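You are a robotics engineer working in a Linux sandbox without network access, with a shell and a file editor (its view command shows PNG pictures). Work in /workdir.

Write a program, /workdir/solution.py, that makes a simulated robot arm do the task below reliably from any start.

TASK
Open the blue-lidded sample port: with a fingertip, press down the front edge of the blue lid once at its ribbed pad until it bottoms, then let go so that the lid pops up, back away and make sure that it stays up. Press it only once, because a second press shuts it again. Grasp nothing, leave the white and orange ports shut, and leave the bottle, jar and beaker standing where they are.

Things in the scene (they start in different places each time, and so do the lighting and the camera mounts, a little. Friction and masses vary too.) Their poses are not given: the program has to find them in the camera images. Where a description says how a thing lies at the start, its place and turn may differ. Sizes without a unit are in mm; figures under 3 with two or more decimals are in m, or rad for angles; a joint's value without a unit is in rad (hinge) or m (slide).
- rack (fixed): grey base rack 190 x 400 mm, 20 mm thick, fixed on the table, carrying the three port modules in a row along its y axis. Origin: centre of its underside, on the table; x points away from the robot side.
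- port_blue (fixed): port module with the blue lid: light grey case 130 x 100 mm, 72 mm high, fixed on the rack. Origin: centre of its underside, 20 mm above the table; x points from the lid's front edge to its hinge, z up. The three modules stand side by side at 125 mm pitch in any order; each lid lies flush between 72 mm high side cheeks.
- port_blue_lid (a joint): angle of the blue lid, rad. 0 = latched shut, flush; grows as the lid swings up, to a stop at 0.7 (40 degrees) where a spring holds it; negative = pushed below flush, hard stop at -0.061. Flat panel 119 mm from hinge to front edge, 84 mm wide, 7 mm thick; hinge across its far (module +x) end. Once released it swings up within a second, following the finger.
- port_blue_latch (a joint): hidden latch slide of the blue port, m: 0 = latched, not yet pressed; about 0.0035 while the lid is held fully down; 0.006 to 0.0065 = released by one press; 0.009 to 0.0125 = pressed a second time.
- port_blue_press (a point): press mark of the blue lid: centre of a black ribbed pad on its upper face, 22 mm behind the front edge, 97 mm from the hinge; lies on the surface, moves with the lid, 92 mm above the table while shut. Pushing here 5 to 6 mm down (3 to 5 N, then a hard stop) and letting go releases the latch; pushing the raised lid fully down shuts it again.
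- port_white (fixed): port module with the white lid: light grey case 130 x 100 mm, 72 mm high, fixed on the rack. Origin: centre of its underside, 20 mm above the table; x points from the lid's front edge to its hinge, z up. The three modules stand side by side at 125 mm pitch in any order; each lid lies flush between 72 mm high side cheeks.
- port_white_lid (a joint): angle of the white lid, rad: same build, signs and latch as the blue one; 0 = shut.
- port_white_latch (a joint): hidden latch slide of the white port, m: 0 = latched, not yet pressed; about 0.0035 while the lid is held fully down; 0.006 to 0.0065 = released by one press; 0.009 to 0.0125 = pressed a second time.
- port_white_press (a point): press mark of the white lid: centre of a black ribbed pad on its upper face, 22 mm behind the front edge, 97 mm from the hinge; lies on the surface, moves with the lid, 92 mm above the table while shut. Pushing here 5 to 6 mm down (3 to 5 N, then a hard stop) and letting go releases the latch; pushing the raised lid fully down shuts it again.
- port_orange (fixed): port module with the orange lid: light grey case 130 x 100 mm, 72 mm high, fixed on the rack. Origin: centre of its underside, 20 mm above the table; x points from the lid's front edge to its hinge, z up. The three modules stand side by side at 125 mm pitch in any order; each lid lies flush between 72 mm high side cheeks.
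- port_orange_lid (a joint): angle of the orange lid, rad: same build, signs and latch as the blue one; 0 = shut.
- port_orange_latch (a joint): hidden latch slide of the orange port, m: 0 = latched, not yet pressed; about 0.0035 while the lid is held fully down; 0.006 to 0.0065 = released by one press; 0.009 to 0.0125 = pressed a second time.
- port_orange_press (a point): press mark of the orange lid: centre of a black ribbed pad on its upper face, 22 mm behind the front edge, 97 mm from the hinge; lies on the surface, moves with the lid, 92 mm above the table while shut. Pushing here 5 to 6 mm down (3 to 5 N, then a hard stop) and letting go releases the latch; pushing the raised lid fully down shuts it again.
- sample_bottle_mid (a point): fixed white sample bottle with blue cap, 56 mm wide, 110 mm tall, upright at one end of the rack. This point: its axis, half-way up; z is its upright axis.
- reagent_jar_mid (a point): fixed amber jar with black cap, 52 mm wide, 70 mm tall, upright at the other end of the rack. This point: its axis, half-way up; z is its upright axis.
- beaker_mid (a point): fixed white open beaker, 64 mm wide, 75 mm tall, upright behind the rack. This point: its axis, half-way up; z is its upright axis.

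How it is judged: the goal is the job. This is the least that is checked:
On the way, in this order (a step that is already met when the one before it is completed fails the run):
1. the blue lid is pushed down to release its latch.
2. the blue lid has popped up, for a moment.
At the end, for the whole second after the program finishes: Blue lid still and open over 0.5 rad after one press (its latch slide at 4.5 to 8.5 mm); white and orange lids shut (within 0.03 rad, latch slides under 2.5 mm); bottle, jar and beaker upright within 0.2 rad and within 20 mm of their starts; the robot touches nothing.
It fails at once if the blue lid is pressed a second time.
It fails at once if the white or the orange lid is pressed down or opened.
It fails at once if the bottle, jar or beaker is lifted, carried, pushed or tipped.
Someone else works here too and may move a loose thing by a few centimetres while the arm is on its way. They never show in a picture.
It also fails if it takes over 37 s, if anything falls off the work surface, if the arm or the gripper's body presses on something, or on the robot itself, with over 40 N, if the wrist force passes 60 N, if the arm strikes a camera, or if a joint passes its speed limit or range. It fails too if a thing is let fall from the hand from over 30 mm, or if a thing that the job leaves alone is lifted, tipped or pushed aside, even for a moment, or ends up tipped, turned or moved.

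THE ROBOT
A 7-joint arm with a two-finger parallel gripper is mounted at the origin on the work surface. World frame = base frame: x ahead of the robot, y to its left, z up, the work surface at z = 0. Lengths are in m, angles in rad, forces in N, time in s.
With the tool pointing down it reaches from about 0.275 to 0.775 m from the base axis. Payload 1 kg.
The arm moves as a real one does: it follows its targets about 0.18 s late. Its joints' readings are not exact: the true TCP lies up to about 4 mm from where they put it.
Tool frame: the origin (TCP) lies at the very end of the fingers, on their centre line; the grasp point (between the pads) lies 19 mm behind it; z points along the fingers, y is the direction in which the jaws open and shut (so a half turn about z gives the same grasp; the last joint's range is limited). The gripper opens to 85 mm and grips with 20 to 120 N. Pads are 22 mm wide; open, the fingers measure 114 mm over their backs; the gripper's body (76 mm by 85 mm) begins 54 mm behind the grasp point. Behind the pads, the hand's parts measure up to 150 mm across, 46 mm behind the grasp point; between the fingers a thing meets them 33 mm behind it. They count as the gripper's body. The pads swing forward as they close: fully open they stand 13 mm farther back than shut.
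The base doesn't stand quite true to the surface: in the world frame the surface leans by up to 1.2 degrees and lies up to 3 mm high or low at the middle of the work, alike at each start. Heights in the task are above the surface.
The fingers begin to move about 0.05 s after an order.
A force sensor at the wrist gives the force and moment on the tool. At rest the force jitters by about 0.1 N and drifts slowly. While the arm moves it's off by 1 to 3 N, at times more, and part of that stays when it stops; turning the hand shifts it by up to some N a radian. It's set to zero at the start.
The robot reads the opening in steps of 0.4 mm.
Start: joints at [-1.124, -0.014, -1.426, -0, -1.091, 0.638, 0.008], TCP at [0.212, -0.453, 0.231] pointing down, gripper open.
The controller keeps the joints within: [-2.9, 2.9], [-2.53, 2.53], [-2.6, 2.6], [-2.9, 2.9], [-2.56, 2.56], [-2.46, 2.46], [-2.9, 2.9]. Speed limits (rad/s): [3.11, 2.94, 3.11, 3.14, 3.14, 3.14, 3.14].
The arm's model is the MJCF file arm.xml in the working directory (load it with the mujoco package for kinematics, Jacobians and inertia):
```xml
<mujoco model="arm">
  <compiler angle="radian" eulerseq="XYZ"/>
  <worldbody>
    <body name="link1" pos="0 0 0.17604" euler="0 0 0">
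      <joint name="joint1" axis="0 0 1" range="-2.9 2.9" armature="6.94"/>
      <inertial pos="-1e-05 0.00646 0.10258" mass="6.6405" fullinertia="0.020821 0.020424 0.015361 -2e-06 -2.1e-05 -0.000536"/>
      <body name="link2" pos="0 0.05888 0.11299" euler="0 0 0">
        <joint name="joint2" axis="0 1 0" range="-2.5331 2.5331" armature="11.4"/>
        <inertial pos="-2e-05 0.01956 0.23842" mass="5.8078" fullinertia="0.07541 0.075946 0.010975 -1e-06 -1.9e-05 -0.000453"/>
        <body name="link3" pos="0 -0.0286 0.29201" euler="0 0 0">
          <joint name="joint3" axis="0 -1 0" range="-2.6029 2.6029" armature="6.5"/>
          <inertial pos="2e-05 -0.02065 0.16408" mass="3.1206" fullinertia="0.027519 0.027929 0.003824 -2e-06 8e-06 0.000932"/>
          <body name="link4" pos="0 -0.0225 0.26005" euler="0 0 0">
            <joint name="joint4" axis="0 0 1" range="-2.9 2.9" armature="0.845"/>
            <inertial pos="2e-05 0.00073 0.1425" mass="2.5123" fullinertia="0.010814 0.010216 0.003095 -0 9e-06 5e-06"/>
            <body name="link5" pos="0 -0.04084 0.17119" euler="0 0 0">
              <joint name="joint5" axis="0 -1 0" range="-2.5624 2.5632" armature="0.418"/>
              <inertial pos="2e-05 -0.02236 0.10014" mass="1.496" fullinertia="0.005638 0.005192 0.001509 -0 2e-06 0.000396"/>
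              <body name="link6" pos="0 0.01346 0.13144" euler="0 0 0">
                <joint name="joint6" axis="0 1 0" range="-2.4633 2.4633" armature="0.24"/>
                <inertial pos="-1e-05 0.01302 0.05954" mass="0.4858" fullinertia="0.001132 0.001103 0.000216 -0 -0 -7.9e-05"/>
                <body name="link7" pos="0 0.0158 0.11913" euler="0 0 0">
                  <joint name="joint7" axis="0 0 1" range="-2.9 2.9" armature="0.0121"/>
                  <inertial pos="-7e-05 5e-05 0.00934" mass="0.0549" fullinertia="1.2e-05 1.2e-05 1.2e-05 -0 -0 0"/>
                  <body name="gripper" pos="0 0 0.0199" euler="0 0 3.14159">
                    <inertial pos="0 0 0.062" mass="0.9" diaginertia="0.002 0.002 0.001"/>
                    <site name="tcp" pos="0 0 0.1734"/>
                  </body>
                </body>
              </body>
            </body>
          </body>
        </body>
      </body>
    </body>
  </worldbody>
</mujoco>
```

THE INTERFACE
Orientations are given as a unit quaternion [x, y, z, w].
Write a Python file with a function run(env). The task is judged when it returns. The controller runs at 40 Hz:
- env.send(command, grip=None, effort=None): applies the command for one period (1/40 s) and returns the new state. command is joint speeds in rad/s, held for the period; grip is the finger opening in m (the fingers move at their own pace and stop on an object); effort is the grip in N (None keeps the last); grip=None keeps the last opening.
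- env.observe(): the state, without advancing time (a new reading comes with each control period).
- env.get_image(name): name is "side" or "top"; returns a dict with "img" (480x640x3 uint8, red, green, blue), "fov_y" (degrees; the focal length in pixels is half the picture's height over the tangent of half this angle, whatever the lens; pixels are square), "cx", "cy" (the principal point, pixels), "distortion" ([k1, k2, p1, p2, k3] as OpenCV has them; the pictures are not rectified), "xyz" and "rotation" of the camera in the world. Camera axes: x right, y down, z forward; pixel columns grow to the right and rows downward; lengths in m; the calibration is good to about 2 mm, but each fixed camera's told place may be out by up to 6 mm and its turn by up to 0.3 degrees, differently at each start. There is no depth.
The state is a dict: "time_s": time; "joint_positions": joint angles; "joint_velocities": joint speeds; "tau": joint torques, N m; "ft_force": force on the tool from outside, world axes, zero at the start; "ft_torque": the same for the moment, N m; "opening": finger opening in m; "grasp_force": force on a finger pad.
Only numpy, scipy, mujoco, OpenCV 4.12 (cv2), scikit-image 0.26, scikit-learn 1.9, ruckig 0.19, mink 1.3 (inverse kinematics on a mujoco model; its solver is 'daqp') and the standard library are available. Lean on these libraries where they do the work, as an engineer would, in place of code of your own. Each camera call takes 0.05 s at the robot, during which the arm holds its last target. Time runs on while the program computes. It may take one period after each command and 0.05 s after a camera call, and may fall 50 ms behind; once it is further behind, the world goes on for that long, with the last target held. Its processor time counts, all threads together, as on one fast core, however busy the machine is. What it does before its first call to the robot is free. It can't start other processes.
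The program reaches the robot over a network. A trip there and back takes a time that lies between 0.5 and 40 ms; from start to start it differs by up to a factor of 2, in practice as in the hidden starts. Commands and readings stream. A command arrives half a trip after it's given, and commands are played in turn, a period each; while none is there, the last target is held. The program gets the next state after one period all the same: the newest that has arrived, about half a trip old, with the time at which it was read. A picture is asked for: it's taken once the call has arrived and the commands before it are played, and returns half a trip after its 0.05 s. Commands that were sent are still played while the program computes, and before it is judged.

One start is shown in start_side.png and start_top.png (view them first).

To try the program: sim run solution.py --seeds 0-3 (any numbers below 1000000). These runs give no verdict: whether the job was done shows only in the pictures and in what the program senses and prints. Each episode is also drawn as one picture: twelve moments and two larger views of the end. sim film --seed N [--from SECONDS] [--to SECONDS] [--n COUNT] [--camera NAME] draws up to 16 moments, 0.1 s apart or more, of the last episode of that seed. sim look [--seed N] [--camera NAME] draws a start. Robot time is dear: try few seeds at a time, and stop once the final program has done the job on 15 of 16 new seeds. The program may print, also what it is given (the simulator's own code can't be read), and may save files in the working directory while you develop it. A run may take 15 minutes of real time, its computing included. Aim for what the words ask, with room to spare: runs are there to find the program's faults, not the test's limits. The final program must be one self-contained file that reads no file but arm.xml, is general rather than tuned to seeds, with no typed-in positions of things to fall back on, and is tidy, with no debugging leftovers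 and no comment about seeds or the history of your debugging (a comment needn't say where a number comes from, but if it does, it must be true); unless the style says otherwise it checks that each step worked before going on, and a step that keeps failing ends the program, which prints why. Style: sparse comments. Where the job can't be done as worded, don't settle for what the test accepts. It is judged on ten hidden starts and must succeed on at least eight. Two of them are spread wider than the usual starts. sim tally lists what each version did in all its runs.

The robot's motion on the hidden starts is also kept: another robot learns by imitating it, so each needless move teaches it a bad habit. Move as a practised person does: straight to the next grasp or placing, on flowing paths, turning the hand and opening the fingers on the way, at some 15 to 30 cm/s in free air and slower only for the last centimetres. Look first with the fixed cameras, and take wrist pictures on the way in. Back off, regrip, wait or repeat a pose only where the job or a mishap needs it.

View /workdir/start_side.png

View /workdir/start_top.png

```bash
cd /workdir; ls -la; sim --help; sim run --help; sim look --help; sim film --help; nproc
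```

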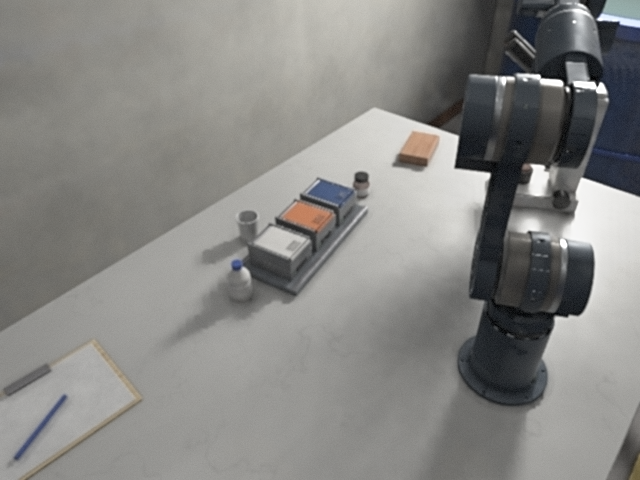

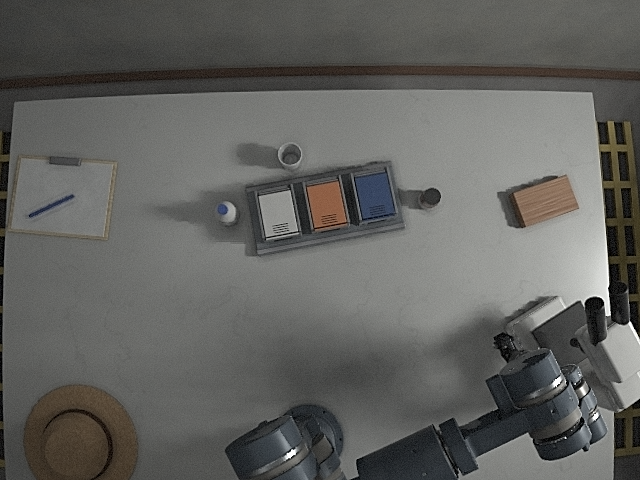

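```text
total 840
drwxr-xr-x  3 agent agent   4096 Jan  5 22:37 .
drwxr-xr-x 23 root  root    4096 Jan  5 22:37 ..
-rw-r--r--  1 agent agent   2422 Jan  1  1970 arm.xml
drwxr-xr-x  2 agent agent   4096 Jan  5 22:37 pics
-rw-r--r--  1 agent agent 388136 Jan  1  1970 start_side.png
-rw-r--r--  1 agent agent 452318 Jan  1  1970 start_top.png
usage: sim [-h] {run,look,film,tally} ...

positional arguments:
  {run,look,film,tally}

options:
  -h, --help            show this help message and exit
usage: sim run [-h] [--seeds SEEDS] [--film] program

positional arguments:
  program

options:
  -h, --help     show this help message and exit
  --seeds SEEDS
  --film
usage: sim look [-h] [--seed SEED] [--camera CAMERA]

options:
  -h, --help       show this help message and exit
  --seed SEED
  --camera CAMERA
usage: sim film [-h] [--seed SEED] [--from START] [--to STOP] [--n N]
                [--camera CAMERA]

options:
  -h, --help       show this help message and exit
  --seed SEED
  --from START
  --to STOP
  --n N
  --camera CAMERA
4
```

```bash
cd /workdir; for s in 1 2 3; do sim look --seed $s; done; ls pics; mkdir -p data
cat > grab.py <<'E'
import pickle,time,numpy as np
def run(env):
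    d={n:[env.get_image(n) for _ in range(3)] for n in('top','side')}
    s=env.observe()
    d['s']=s
    for n in('top','side'): print({k:v for k,v in d[n][0].items() if k!='img'})
    print(s)
    pickle.dump(d,open('data/%d.pkl'%(time.time()*1000),'wb'))
E
time sim run grab.py --seeds 0-3; ls data
```

```text
picture: /workdir/pics/look_1.png
picture: /workdir/pics/look_2.png
picture: /workdir/pics/look_3.png
look_1.png
look_2.png
look_3.png
seed 0: ran (1.77 s)
  peaks (forces smoothed over 0.04 s; joint_speed as a share of its limit): {'wrist_N': 0.02, 'joint_speed': 0.0}
  printed:
    {'fov_y': 45.67671747874631, 'cx': 312.62399611112727, 'cy': 234.64341482938994, 'distortion': array([-0.15841566,  0.        ,  0.        ,  0.        ,  0.        ]), 'xyz': array([ 0.36050644, -0.03268401,  1.50060908]), 'rotation': array([-0.70335125,  0.70854946, -0.04029617,  0.04038443])}
    {'fov_y': 48.96927560202034, 'cx': 320.0761724413698, 'cy': 233.96329447126539, 'distortion': array([0.02571324, 0.        , 0.        , 0.        , 0.        ]), 'xyz': array([-0.14706955,  0.75690862,  0.93553727]), 'rotation': array([-0.32196646,  0.8458129 , -0.40095941,  0.14202002])}
    {'time_s': 0.4583, 'joint_positions': array([-1.12440026e+00, -1.37486923e-02, -1.42677333e+00,  5.34016130e-05,
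           -1.09149234e+00,  6.38401128e-01,  7.60029557e-03]), 'joint_velocities': array([-0.00023506, -0.00043607,  0.0003187 , -0.00089769, -0.00091841,
            0.00021799, -0.0005075 ]), 'tau': array([ 1.36207254e-01, -2.82937020e+01,  2.89892048e+01, -1.05132257e+00,
            1.96153587e+00,  1.24797657e-02, -4.59013189e-03]), 'ft_force': array([ 0.04798994, -0.17068686,  0.11083606]), 'ft_torque': array([-0.00880691,  0.01303952, -0.01681934]), 'grasp_force': 0.0, 'opening': 0.085536}
seed 1: ran (1.77 s)
  peaks (forces smoothed over 0.04 s; joint_speed as a share of its limit): {'wrist_N': 0.02, 'joint_speed': 0.0}
  printed:
    {'fov_y': 45.67671747874631, 'cx': 312.62399611112727, 'cy': 234.64341482938994, 'distortion': array([-0.15841566,  0.        ,  0.        ,  0.        ,  0.        ]), 'xyz': array([ 0.34315631, -0.02214879,  1.52181568]), 'rotation': array([-0.69855819,  0.71297681, -0.04123682,  0.0444978 ])}
    {'fov_y': 48.96927560202034, 'cx': 320.0761724413698, 'cy': 233.96329447126539, 'distortion': array([0.02571324, 0.        , 0.        , 0.        , 0.        ]), 'xyz': array([-0.14739639,  0.77121203,  0.94998371]), 'rotation': array([-0.30392873,  0.853874  , -0.39569818,  0.14815351])}
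    {'time_s': 0.4667, 'joint_positions': array([-1.12440196e+00, -1.37472915e-02, -1.42677692e+00,  5.60185804e-05,
           -1.09149159e+00,  6.38398852e-01,  7.59787331e-03]), 'joint_velocities': array([-0.00074455, -0.00065608, -0.00082582, -0.00036593, -0.00047284,
           -0.00013859, -0.00074649]), 'tau': array([ 1.39405460e-01, -2.82969518e+01,  2.89489180e+01, -1.05329602e+00,
            1.95624702e+00,  4.29546708e-02,  1.36258354e-02]), 'ft_force': array([-0.01255089,  0.20768955,  0.15753294]), 'ft_torque': array([0.01138307, 0.00471435, 0.00811904]), 'grasp_force': 0.0, 'opening': 0.085536}
seed 2: ran (1.77 s)
  peaks (forces smoothed over 0.04 s; joint_speed as a share of its limit): {'wrist_N': 0.02, 'joint_speed': 0.0}
  printed:
    {'fov_y': 45.67671747874631, 'cx': 312.62399611112727, 'cy': 234.64341482938994, 'distortion': array([-0.15841566,  0.        ,  0.        ,  0.        ,  0.        ]), 'xyz': array([ 0.35462467, -0.00520281,  1.52707056]), 'rotation': array([ 0.71140959, -0.70021655,  0.04852678, -0.03518979])}
    {'fov_y': 48.96927560202034, 'cx': 320.0761724413698, 'cy': 233.96329447126539, 'distortion': array([0.02571324, 0.        , 0.        , 0.        , 0.        ]), 'xyz': array([-0.15096232,  0.77510482,  0.97177417]), 'rotation': array([-0.31676494,  0.84869734, -0.398065  ,  0.14462728])}
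    {'time_s': 0.4583, 'joint_positions': array([-1.12439951e+00, -1.37479722e-02, -1.42677143e+00,  5.58006334e-05,
           -1.09149527e+00,  6.38398755e-01,  7.59769139e-03]), 'joint_velocities': array([ 6.47122924e-05, -3.25503403e-04,  4.31324135e-04,  8.50827193e-04,
           -6.29792997e-04, -8.04092159e-05,  5.30775985e-04]), 'tau': array([ 1.79578607e-01, -2.83372901e+01,  2.89575483e+01, -1.03717057e+00,
            1.96903645e+00,  1.87563593e-02,  5.64982770e-03]), 'ft_force': array([ 0.04379615,  0.06039522, -0.028873  ]), 'ft_torque': array([ 0.01132374,  0.00232068, -0.0111534 ]), 'grasp_force': 0.0, 'opening': 0.085536}
seed 3: ran (1.73 s)
  peaks (forces smoothed over 0.04 s; joint_speed as a share of its limit): {'wrist_N': 0.02, 'joint_speed': 0.0}
  printed:
    {'fov_y': 45.67671747874631, 'cx': 312.62399611112727, 'cy': 234.64341482938994, 'distortion': array([-0.15841566,  0.        ,  0.        ,  0.        ,  0.        ]), 'xyz': array([ 0.36766064, -0.02200256,  1.52785509]), 'rotation': array([ 0.71438322, -0.69817665,  0.03019687, -0.03597389])}
    {'fov_y': 48.96927560202034, 'cx': 320.0761724413698, 'cy': 233.96329447126539, 'distortion': array([0.02571324, 0.        , 0.        , 0.        , 0.        ]), 'xyz': array([-0.16751727,  0.78076157,  0.93642582]), 'rotation': array([-0.31250696,  0.84346353, -0.41249006,  0.14408548])}
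    {'time_s': 0.425, 'joint_positions': array([-1.12440227e+00, -1.37486687e-02, -1.42677378e+00,  5.39961791e-05,
           -1.09149221e+00,  6.38400190e-01,  7.59946985e-03]), 'joint_velocities': array([ 7.30335939e-04,  8.15198081e-04, -3.17634609e-04, -3.22942397e-05,
            7.82909873e-04,  1.68420871e-03, -2.46772596e-04]), 'tau': array([ 1.49360176e-01, -2.83127359e+01,  2.89896425e+01, -1.02796337e+00,
            1.95358342e+00,  4.88972534e-03, -8.81468321e-04]), 'ft_force': array([-0.00916333,  0.15147992, -0.24311937]), 'ft_torque': array([-0.00809462, -0.00560453, -0.00901856]), 'grasp_force': 0.0, 'opening': 0.085536}
4 run
1799188685903.pkl
1799188685944.pkl
1799188685983.pkl
1799188687115.pkl

real	0m7.605s
user	0m0.047s
sys	0m0.000s
```

View /workdir/pics/look_1.png

```bash
cd /workdir; cat > v.py <<'E'
import pickle,glob,cv2,numpy as np
rows=[]
for f in sorted(glob.glob('data/*.pkl')):
    d=pickle.load(open(f,'rb'))
    t=np.mean([i['img'] for i in d['top']],0).astype('u1');s=np.mean([i['img'] for i in d['side']],0).astype('u1')
    rows.append(np.hstack([cv2.resize(t[130:290,190:470],None,fx=3,fy=3,interpolation=cv2.INTER_CUBIC),cv2.resize(s[160:320,190:430],None,fx=3,fy=3,interpolation=cv2.INTER_CUBIC)]))
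cv2.imwrite('pics/v.png',np.vstack(rows)[...,::-1])
E
python v.py
```

View /workdir/pics/v.png

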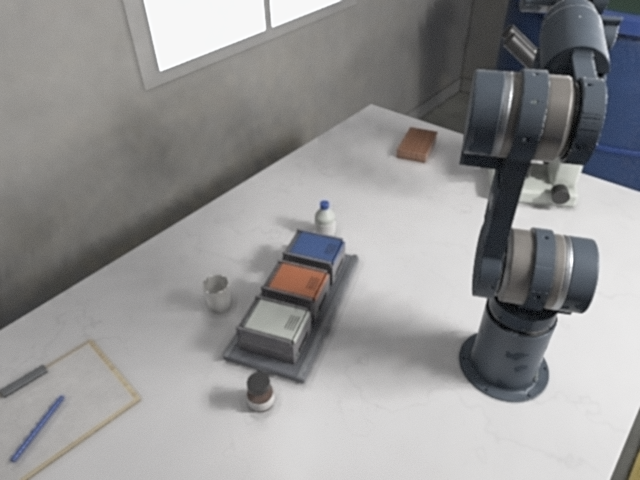

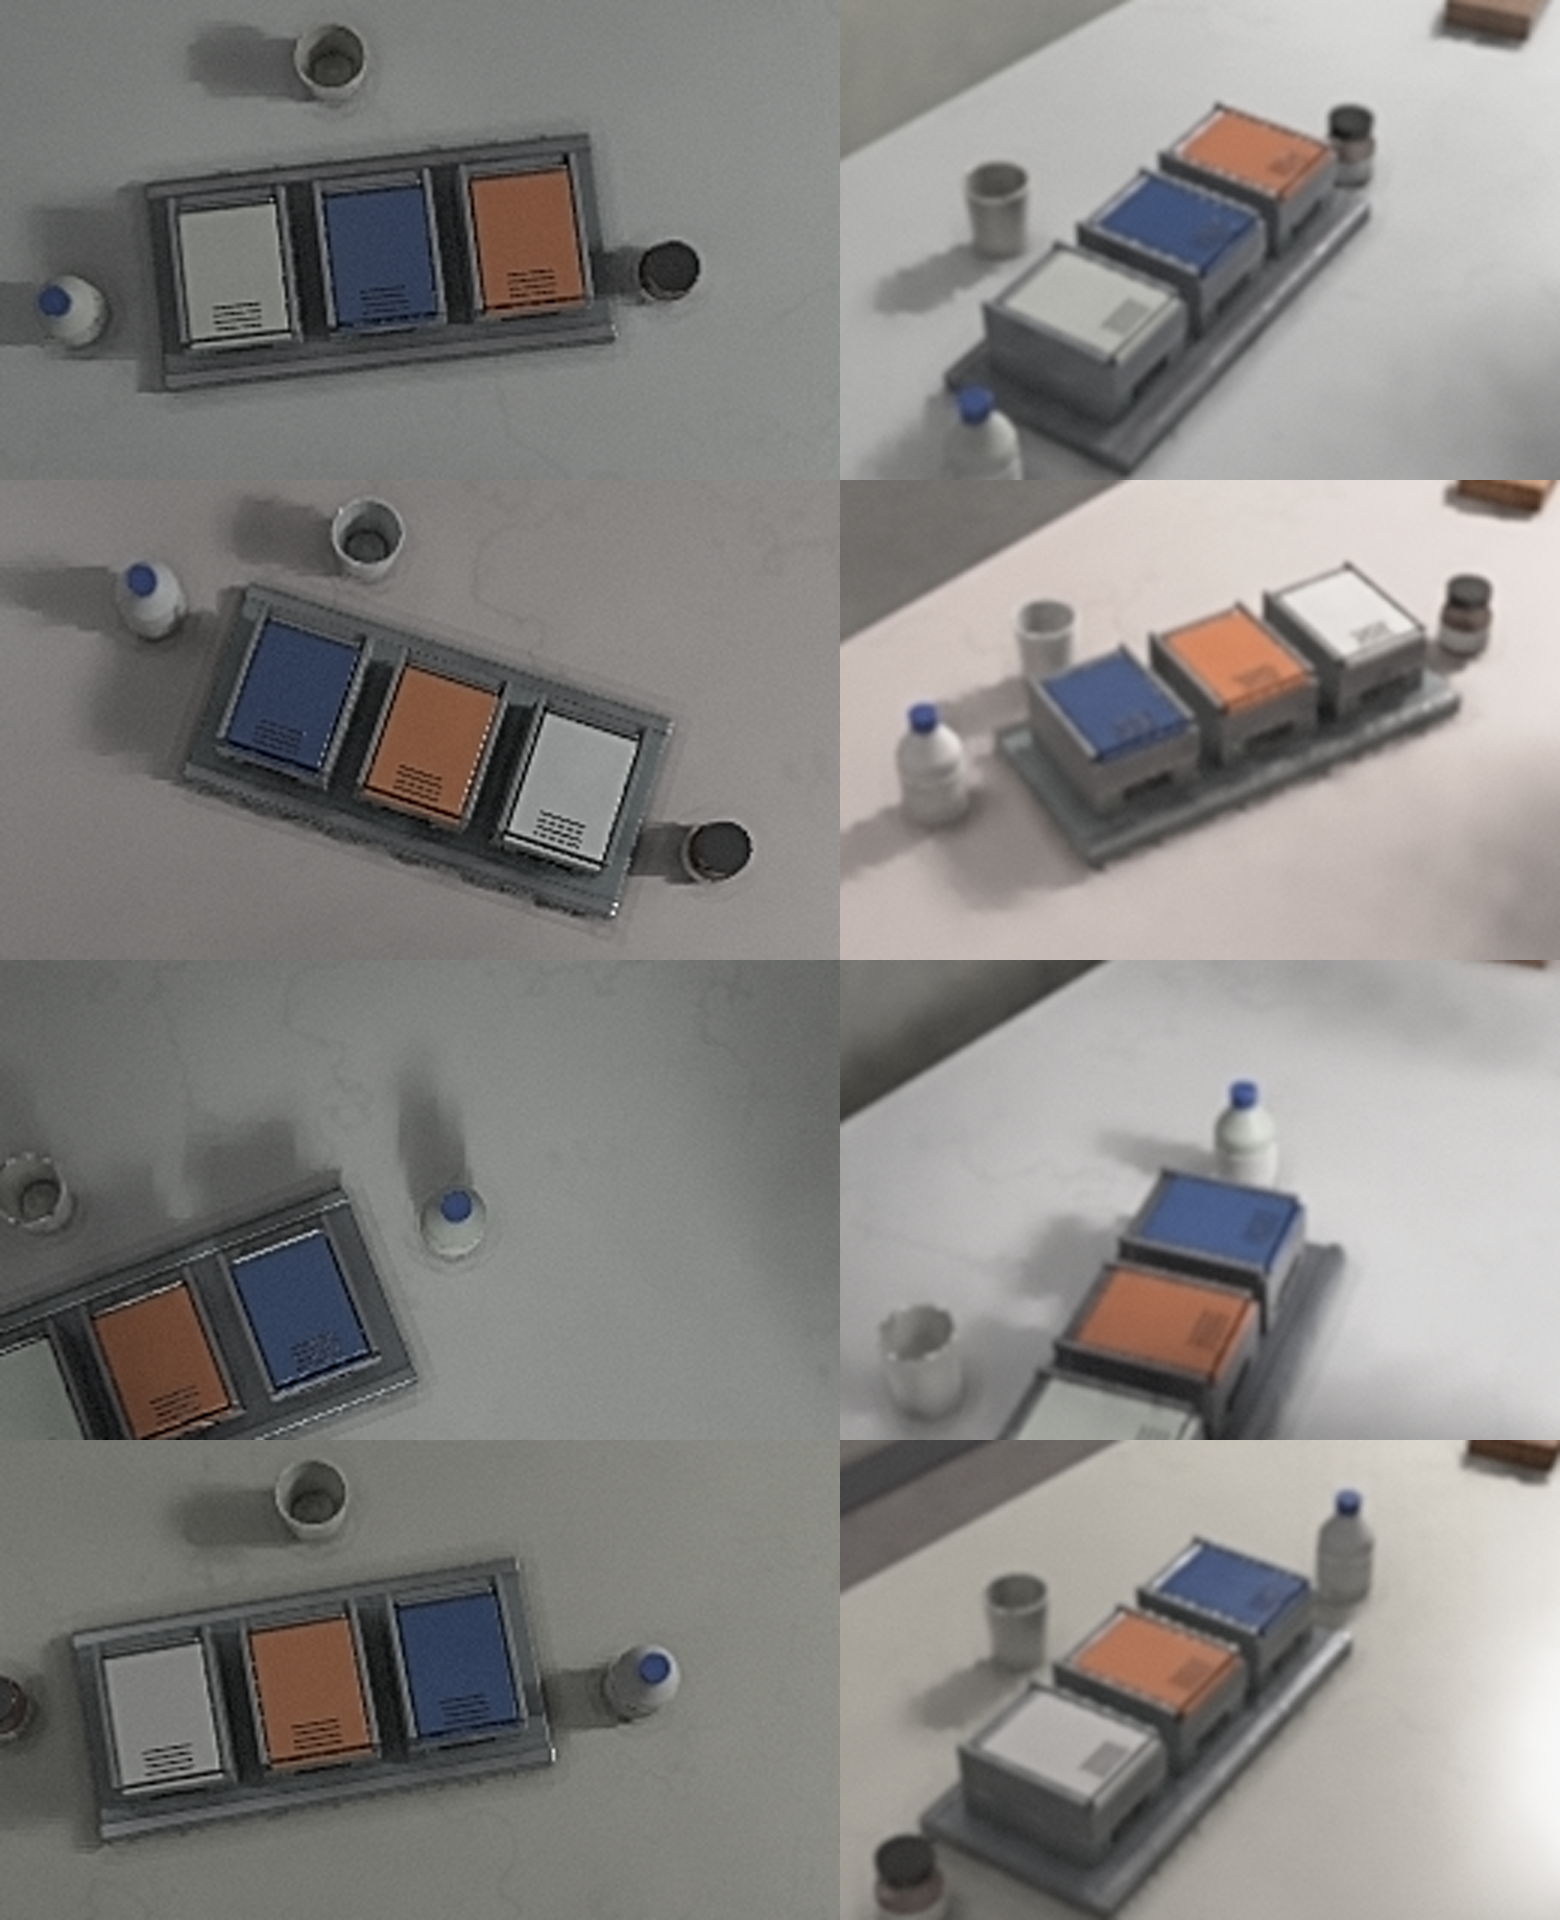

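```bash
cd /workdir; cat > v.py <<'E'
import pickle,glob,cv2,numpy as np,mujoco
from scipy.spatial.transform import Rotation as R
def proj(c,P):
    p=(P-c['xyz'])@R.from_quat(c['rotation']).as_matrix()
    n=p[...,:2]/p[...,2:];r=(n**2).sum(-1,keepdims=True)
    return n*(1+c['distortion'][0]*r)*240/np.tan(np.radians(c['fov_y']/2))+[c['cx'],c['cy']]
rows=[]
for f in sorted(glob.glob('data/*.pkl')):
    d=pickle.load(open(f,'rb'));row=[]
    for n in('top','side'):
        c=d[n][0]
        X,Y=np.meshgrid(np.arange(.25,.85,.001),np.arange(-.4,.4,.001))
        uv=proj(c,np.dstack([X,Y,X*0+.092])).astype('f4')
        im=cv2.remap(c['img'],uv,None,cv2.INTER_LINEAR).astype('f4')
        b=(im[...,2]-im[...,0])/(im[...,2]+im[...,0]+10)
        cs,_=cv2.findContours((b>.2).astype('u1'),0,1)
        r=cv2.minAreaRect(max(cs,key=cv2.contourArea))
        ctr=np.array([.25+r[0][0]/1e3,-.4+r[0][1]/1e3]);a=r[2] if r[1][0]>r[1][1] else r[2]-90
        print(n,ctr.round(4),np.round(r[1],1),round(a,1),b[int(r[0][1]),int(r[0][0])],im[int(r[0][1]),int(r[0][0])])
        a=np.radians(a)
        U,V=np.meshgrid(np.arange(-.09,.09,.00025),np.arange(-.06,.06,.00025))
        uv=proj(c,np.dstack([ctr[0]+U*np.cos(a)-V*np.sin(a),ctr[1]+U*np.sin(a)+V*np.cos(a),U*0+.092])).astype('f4')
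        o=cv2.remap(c['img'],uv,None,cv2.INTER_CUBIC);o=cv2.convertScaleAbs(o,alpha=1.6)
        for k in range(0,720,40):cv2.line(o,(k,0),(k,30 if k==360 else 12),(255,255,0))
        row.append(o)
    rows.append(np.hstack(row))
cv2.imwrite('pics/v.png',np.vstack(rows)[...,::-1])
m=mujoco.MjModel.from_xml_path('arm.xml');D=mujoco.MjData(m);D.qpos[:]=d['s']['joint_positions'];mujoco.mj_forward(m,D);print(D.site_xpos,D.site_xmat.reshape(3,3))
E
python v.py
```

View /workdir/pics/v.png

```text
top [ 0.5503 -0.0193] [110.2  83.7] 4.6 0.22875817 [54. 65. 89.]
side [ 0.5511 -0.0174] [107.6  76.8] 7.3 0.2755102 [ 66.  83. 120.]
top [0.609  0.0379] [ 82.6 113.5] -16.0 0.24657534 [50. 61. 86.]
side [0.606  0.0431] [ 71.9 102.2] -17.4 0.2293578 [ 79.  93. 129.]
top [0.4878 0.0408] [111.4  86.6] 19.7 0.24675325 [53. 66. 91.]
side [0.4883 0.0297] [109.5  76.6] 19.7 0.2767857 [ 76.  96. 138.]
top [ 0.5966 -0.1074] [113.7  87.3] 8.1 0.26666668 [50. 63. 90.]
side [ 0.5911 -0.0994] [81.2 66.7] 12.0 0.23584905 [ 76.  91. 126.]
[[ 0.21229708 -0.45231224  0.23068106]] [[ 4.24859311e-01 -9.05259239e-01 -5.24659480e-04]
 [-9.05258420e-01 -4.24859633e-01  1.21833049e-03]
 [-1.32581157e-03 -4.26666432e-05 -9.99999120e-01]]
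```

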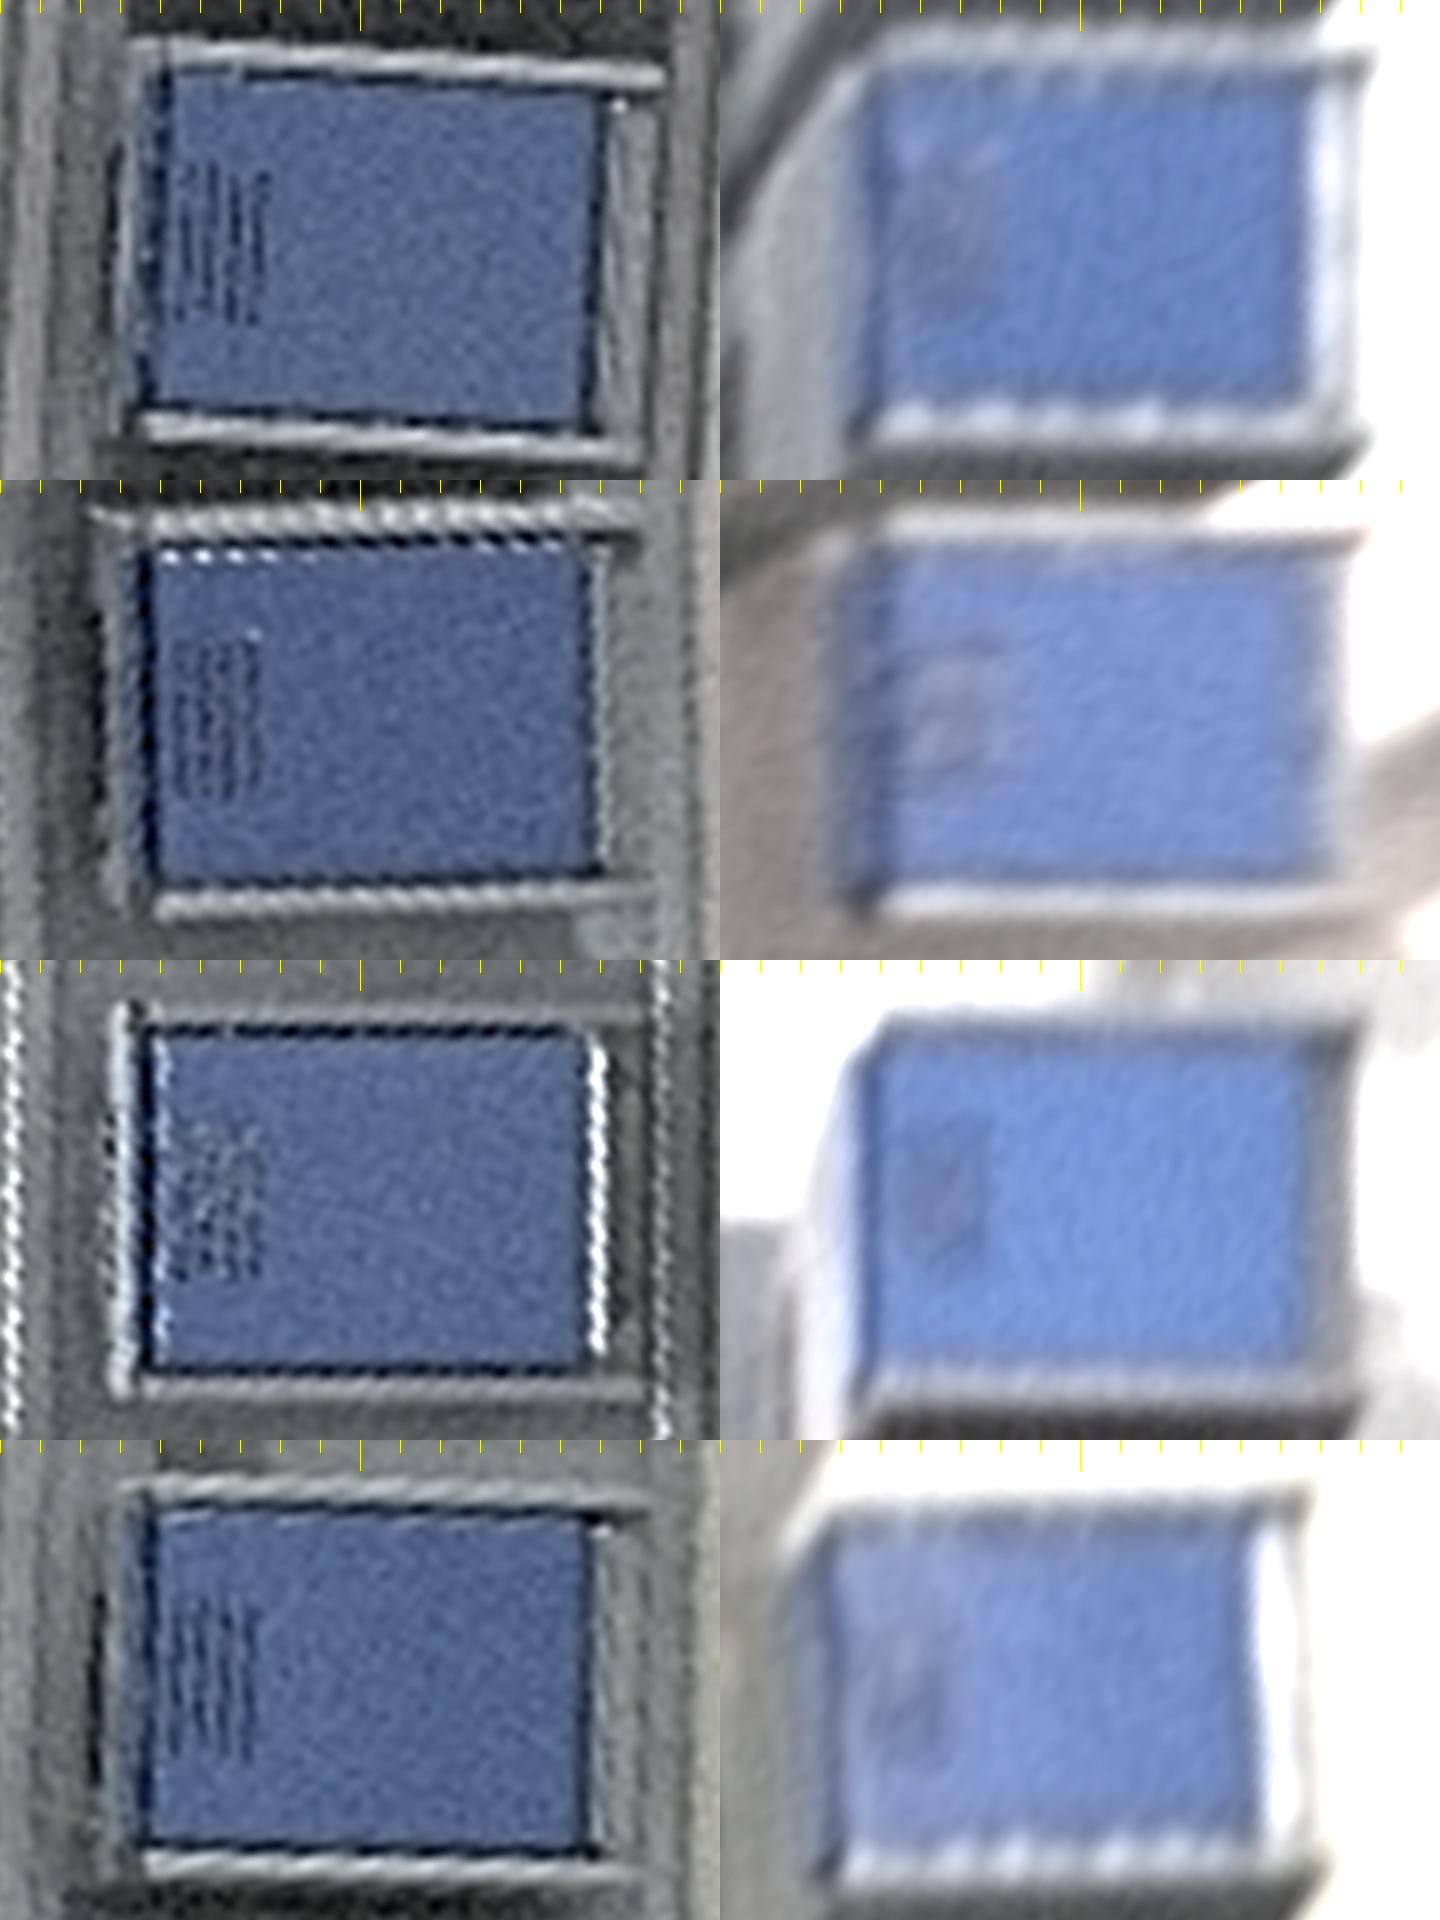

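```bash
cd /workdir; cat > solution.py <<'E'
"""Open the blue push-latch lid with one fingertip press, then check that it stays up."""
import cv2
import mink
import mujoco
import numpy as np
from ruckig import InputParameter, Ruckig, Trajectory
from scipy.interpolate import BPoly
from scipy.optimize import least_squares
from scipy.spatial.transform import Rotation, Slerp
from scipy.special import expit

DT = 1 / 40
UP = np.array([0.0, 0.0, 1.0])
CAMERAS = ("top", "side")

LID_HEIGHT = 0.092
LID_WIDTH = 0.084
LID_THICKNESS = 0.007
FACE_LENGTH = 0.115  # the part of the lid that shows blue
HINGE_TO_FRONT = 0.119
HINGE_TO_PAD = 0.097
OPEN_ANGLE = 0.5

FREE_SPEED = 0.28
TOUCH_SPEED = 0.02
PRESS_SPEED = 0.008
JOINT_SPEED = 1.5
HOVER = 0.02
MAX_DEPTH = 0.02
TOUCH_FORCE = 1.5
BOTTOM_FORCE = 8.0
BUMP_FORCE = 15.0


class StepFailed(Exception):
    pass


class Lid:
    """Pose of the shut lid: the centre of its blue face and the heading of its hinge end."""

    def __init__(self, x, y, yaw):
        if x * np.cos(yaw) + y * np.sin(yaw) < 0:
            yaw += np.pi
        self.ahead = np.array([np.cos(yaw), np.sin(yaw), 0.0])
        self.left = np.cross(UP, self.ahead)
        self.pose = np.array([x, y, np.arctan2(self.ahead[1], self.ahead[0])])
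        self.hinge = np.array([x, y, LID_HEIGHT]) + (HINGE_TO_FRONT - FACE_LENGTH / 2) * self.ahead
        self.pad = self.hinge - HINGE_TO_PAD * self.ahead

    def corners(self, angle):
        along = np.sin(angle) * UP - np.cos(angle) * self.ahead
        normal = np.cos(angle) * UP + np.sin(angle) * self.ahead
        axis = self.hinge - LID_THICKNESS / 2 * UP
        return np.array([axis + a * along + b * self.left + c * normal
                         for a in (HINGE_TO_FRONT - FACE_LENGTH, HINGE_TO_FRONT)
                         for b in (-LID_WIDTH / 2, LID_WIDTH / 2)
                         for c in (-LID_THICKNESS / 2, LID_THICKNESS / 2)])


class View:
    """One picture, reduced to how blue each pixel is."""

    def __init__(self, shot):
        image = shot["img"].astype(np.float32)
        red, blue = image[..., 0], image[..., 2]
        self.blueness = (blue - red) / (blue + red + 20)
        self.blueness -= np.median(self.blueness[::8, ::8])
        focal = len(image) / 2 / np.tan(np.radians(shot["fov_y"]) / 2)
        self.matrix = np.array([[focal, 0, shot["cx"]], [0, focal, shot["cy"]], [0, 0, 1]])
        self.distortion = np.asarray(shot["distortion"], float)
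        self.origin = np.asarray(shot["xyz"], float)
        self.axes = Rotation.from_quat(shot["rotation"]).as_matrix()

    def project(self, points):
        local = (points - self.origin) @ self.axes
        return cv2.projectPoints(local, np.zeros(3), np.zeros(3), self.matrix, self.distortion)[0][:, 0]

    def on_lid_plane(self, pixels):
        flat = cv2.undistortPoints(pixels.reshape(-1, 1, 2).astype(float), self.matrix, self.distortion)
        rays = np.c_[flat[:, 0], np.ones(len(flat))] @ self.axes.T
        return self.origin[:2] + rays[:, :2] * (LID_HEIGHT - self.origin[2]) / rays[:, 2:]

    def patch(self, pixels, margin=6):
        x, y, w, h = cv2.boundingRect(pixels.astype(np.int32))
        left, top = max(x - margin, 0), max(y - margin, 0)
        return self.blueness[top:y + h + margin, left:x + w + margin], np.array([left, top])

    def fit_lid(self, outline):
        """Fit the shut lid's rectangle to a blue blob; return the correlation and the lid."""
        rim = self.on_lid_plane(outline).astype(np.float32)
        centre, size, degrees = cv2.minAreaRect(rim * 1000)
        ratio = np.sort(size) / 1000 / [LID_WIDTH, FACE_LENGTH]
        if np.any(abs(ratio - 1) > 0.3):
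            return 0.0, None
        patch, corner = self.patch(outline)
        values = patch.ravel()
        points = self.on_lid_plane(np.indices(patch.shape)[::-1].reshape(2, -1).T + corner)

        def cover(x, y, yaw):
            c, s = np.cos(yaw), np.sin(yaw)
            local = (points - [x, y]) @ [[c, -s], [s, c]]
            return expit(([FACE_LENGTH / 2, LID_WIDTH / 2] - abs(local)) / 0.0015).prod(axis=1)

        yaw = np.radians(degrees if size[0] > size[1] else degrees + 90)
        guess = [centre[0] / 1000, centre[1] / 1000, yaw, 0.2, 0.0]
        pose = least_squares(lambda p: p[3] * cover(*p[:3]) + p[4] - values, guess,
                             x_scale="jac", max_nfev=8).x[:3]
        return np.corrcoef(cover(*pose), values)[0, 1], Lid(*pose)

    def find_lid(self):
        smooth = cv2.GaussianBlur(self.blueness, (0, 0), 1.2)
        for level in (0.11, 0.06, 0.17):
            mask = cv2.morphologyEx((smooth > level).astype(np.uint8), cv2.MORPH_OPEN, np.ones((5, 5)))
            outlines = cv2.findContours(mask, cv2.RETR_EXTERNAL, cv2.CHAIN_APPROX_SIMPLE)[0]
            match, lid = max(map(self.fit_lid, outlines), key=lambda fit: fit[0], default=(0.0, None))
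            if match > 0.8:
                return lid
        return None

    def angle_matches(self, lid, angles):
        """Correlation of the picture with the lid's silhouette at each opening angle."""
        shapes = [self.project(lid.corners(angle)) for angle in angles]
        patch, corner = self.patch(np.vstack(shapes))
        matches = []
        for shape in shapes:
            silhouette = np.zeros(patch.shape, np.uint8)
            hull = cv2.convexHull(np.int32((shape - corner) * 16))
            cv2.fillConvexPoly(silhouette, hull, 1, shift=4)
            matches.append(np.corrcoef(silhouette.ravel(), patch.ravel())[0, 1])
        return np.array(matches)


class Arm:
    def __init__(self, env, model):
        self.env = env
        self.state = env.observe()
        self.target = mink.Configuration(model, np.array(self.state["joint_positions"]))
        self.measured = mink.Configuration(model)
        self.tool = mink.FrameTask("tcp", "site", position_cost=1.0, orientation_cost=0.3)
        self.limits = [mink.ConfigurationLimit(model, min_distance_from_limits=0.05),
                       mink.VelocityLimit(model, {model.joint(i).name: JOINT_SPEED for i in range(model.njnt)})]
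        pose = self.target.get_transform_frame_to_world("tcp", "site")
        self.position = pose.translation()
        self.rotation = Rotation.from_matrix(pose.rotation().as_matrix())

    @property
    def force(self):
        return np.asarray(self.state["ft_force"])

    @property
    def tip(self):
        self.measured.update(np.array(self.state["joint_positions"]))
        return self.measured.get_transform_frame_to_world("tcp", "site").translation()

    def step(self, position):
        self.position = position
        turn = mink.SO3.from_matrix(self.rotation.as_matrix())
        self.tool.set_target(mink.SE3.from_rotation_and_translation(turn, position))
        speeds = mink.solve_ik(self.target, [self.tool], DT, "daqp", damping=1e-4, limits=self.limits)
        self.target.integrate_inplace(speeds, DT)
        self.state = self.env.send(speeds, grip=0.0, effort=20.0)

    def hold(self, seconds):
        for _ in range(round(seconds / DT)):
            self.step(self.position)

    def glide(self, controls, rotation, end_speed=0.0):
        """Follow a Bezier curve from the present target, turning the hand on the way."""
        curve = BPoly(np.array([self.position, *controls])[:, None], [0, 1])
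        knots = np.linspace(0, 1, 400)
        lengths = np.r_[0, np.cumsum(np.linalg.norm(np.diff(curve(knots), axis=0), axis=1))]
        turn = Slerp([0, 1], Rotation.concatenate([self.rotation, rotation]))
        wish, timing = InputParameter(1), Trajectory(1)
        wish.current_position, wish.target_position = [0.0], [lengths[-1]]
        wish.target_velocity = [end_speed]
        wish.max_velocity, wish.max_acceleration, wish.max_jerk = [FREE_SPEED], [0.6], [3.0]
        Ruckig(1).calculate(wish, timing)
        force_limit = np.linalg.norm(self.force) + BUMP_FORCE
        for time in np.linspace(0, timing.duration, int(timing.duration / DT) + 2)[1:]:
            distance = timing.at_time(time)[0][0]
            share = np.clip(distance / (0.85 * lengths[-1]), 0, 1)
            self.rotation = turn(np.sin(share * np.pi / 2) ** 2)
            self.step(curve(np.interp(distance, lengths, knots)))
            if np.linalg.norm(self.force) > force_limit:
                raise StepFailed("the hand met something on its way")


def locate(env):
    """The blue lid as each camera sees it, by camera name."""
    for _ in range(3):
        lids = {name: View(env.get_image(name)).find_lid() for name in CAMERAS}
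        lids = {name: lid for name, lid in lids.items() if lid}
        if lids and np.ptp([lid.pad for lid in lids.values()], axis=0).max() < 0.035:
            return lids
    raise StepFailed("the cameras disagree on where the blue lid is" if lids else "no blue lid in sight")


def approach(arm, lid):
    hover = lid.pad + HOVER * UP
    above = np.r_[hover[:2], max(arm.position[2], hover[2] + 0.1)]
    hand = Rotation.from_matrix(np.column_stack([lid.ahead, -lid.left, -UP]))
    arm.glide([(arm.position + above) / 2, above, hover + 0.05 * UP, hover], hand, TOUCH_SPEED)
    if np.linalg.norm((arm.tip - hover)[:2]) > 0.008:
        raise StepFailed("the fingertip did not arrive over the pad")


def press(arm):
    """One downward stroke; return whether it ended on the lid's hard stop."""
    forces = []
    speed = TOUCH_SPEED
    for _ in range(14):
        arm.step(arm.position - speed * DT * UP)
        forces.append(arm.force[2])
    zero = np.median(forces[-5:])
    while arm.position[2] > LID_HEIGHT - MAX_DEPTH:
        arm.step(arm.position - speed * DT * UP)
        load = arm.force[2] - zero
        if load > TOUCH_FORCE:
            speed = PRESS_SPEED
        if load > BOTTOM_FORCE:
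            return True
    return False


def back_away(arm, lid):
    """Lift off, then draw back out of the lid's swing and out of the cameras' way."""
    start = arm.position
    arm.glide([start + 0.06 * UP, start + 0.11 * UP - 0.13 * lid.ahead], arm.rotation)
    arm.hold(0.2)


def lid_angle(env, lids):
    angles = np.arange(0, 0.85, 0.05)
    matches = [View(env.get_image(name)).angle_matches(lid, angles) for name, lid in lids.items()]
    print(np.round(matches, 2))
    return angles[np.argmax(np.mean(matches, axis=0))]


def run(env):
    arm = Arm(env, mujoco.MjModel.from_xml_path("arm.xml"))
    try:
        lids = locate(env)
        print([l.pose.round(4) for l in lids.values()])
        lid = Lid(*np.mean([seen.pose for seen in lids.values()], axis=0))
        approach(arm, lid)
        bottomed = press(arm)
        back_away(arm, lid)
        print(bottomed, lid_angle(env, lids))
    except StepFailed as reason:
        print(f"Stopped: {reason}.")
E
cat > tail.py <<'E'

import pickle as _p, time as _t
_run=run
class _E:
    def __init__(s,e): s.e=e;s.log=[];s.im=[]
    def observe(s): return s.e.observe()
    def send(s,c,**k):
        r=s.e.send(c,**k);s.log.append((np.array(c),r));return r
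    def get_image(s,n):
        r=s.e.get_image(n);s.im.append((n,len(s.log),r));return r
def run(env):
    e=_E(env)
    try:_run(e)
    finally:
        n='logs/%.5f.pkl'%e.im[0][2]['xyz'][0];print(n);_p.dump((e.log,e.im),open(n,'wb'))
E
mkdir -p logs; cat > t.py <<'E'
import pickle,glob,time,numpy as np,solution as S,mujoco
for f in sorted(glob.glob('data/*.pkl')):
    d=pickle.load(open(f,'rb'))
    for n in('top','side'):
        for c in d[n][:2]:
            t=time.process_time();l=S.View(c).find_lid();print(n,l and l.pose.round(4),round(time.process_time()-t,3))
class Env:
    def __init__(s): s.q=d['s']['joint_positions'].copy();s.v=[]
    def observe(s): return dict(joint_positions=s.q,ft_force=np.zeros(3))
    def send(s,c,**k): s.q=s.q+c/40;s.v.append(c);return s.observe()
m=mujoco.MjModel.from_xml_path('arm.xml')
for p in[(.55,0,0),(.42,.3,.6),(.42,.3,-.6),(.72,.25,-.5),(.7,-.3,.5),(.42,-.3,.5)]:
    e=Env();a=S.Arm(e,m);l=S.Lid(*p);t=time.process_time();S.approach(a,l);print(p,len(e.v)/40,e.q.round(2),np.abs(e.v).max(0).round(2),(a.tip-l.pad).round(4),(time.process_time()-t)/len(e.v))
E
python t.py
```

```text
top [ 0.5521 -0.0169  0.135 ] 0.025
top [ 0.5521 -0.0171  0.1356] 0.02
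side [ 0.5509 -0.0179  0.1324] 0.02
side [ 0.5509 -0.0178  0.1318] 0.017
top [ 0.6079  0.0352 -0.3091] 0.016
top [ 0.6079  0.0352 -0.3042] 0.016
side [ 0.6054  0.0426 -0.3052] 0.016
side [ 0.6054  0.0426 -0.3053] 0.016
top [0.4876 0.0402 0.3459] 0.025
top [0.4876 0.0403 0.3456] 0.027
side [0.4884 0.03   0.3476] 0.02
side [0.4885 0.0301 0.3475] 0.02
top [ 0.5963 -0.1071  0.159 ] 0.025
top [ 0.5963 -0.1073  0.1601] 0.024
side [ 0.5792 -0.1005  0.1634] 0.019
side [ 0.5792 -0.1006  0.1652] 0.018
(0.55, 0, 0) 2.775 [ 0.01  0.08 -1.58  0.   -1.    0.48  0.01] [0.65 0.41 0.28 0.   0.25 0.21 0.42] [-0.   -0.    0.02] 0.000381505666666668
(0.42, 0.3, 0.6) 3.5 [ 0.63 -0.02 -1.68  0.   -1.04  0.45  0.03] [0.89 0.59 0.48 0.   0.34 0.18 0.45] [-0.   -0.    0.02] 0.0003513467642857141
(0.42, 0.3, -0.6) 3.625 [ 0.69  0.05 -1.61  0.   -1.01  0.47  1.29] [0.91 0.62 0.48 0.   0.34 0.18 0.58] [-0.   -0.    0.02] 0.00037581807586207046
(0.72, 0.25, -0.5) 3.875 [ 0.37  0.78 -0.77  0.   -0.69  0.9   0.87] [0.66 0.73 0.69 0.   0.38 0.34 0.44] [0.   0.   0.02] 0.00039545617419354823
(0.7, -0.3, 0.5) 2.55 [-0.44  0.78 -0.77  0.   -0.69  0.9  -0.94] [0.5  0.65 0.6  0.   0.35 0.3  1.17] [ 0.   -0.    0.02] 0.0003518614607843139
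(0.42, -0.3, 0.5) 1.675 [-0.68  0.03 -1.63  0.   -0.98  0.5  -1.18] [1.   0.3  0.45 0.64 0.61 0.43 1.5 ] [-0.    0.    0.02] 0.000383425776119402
```

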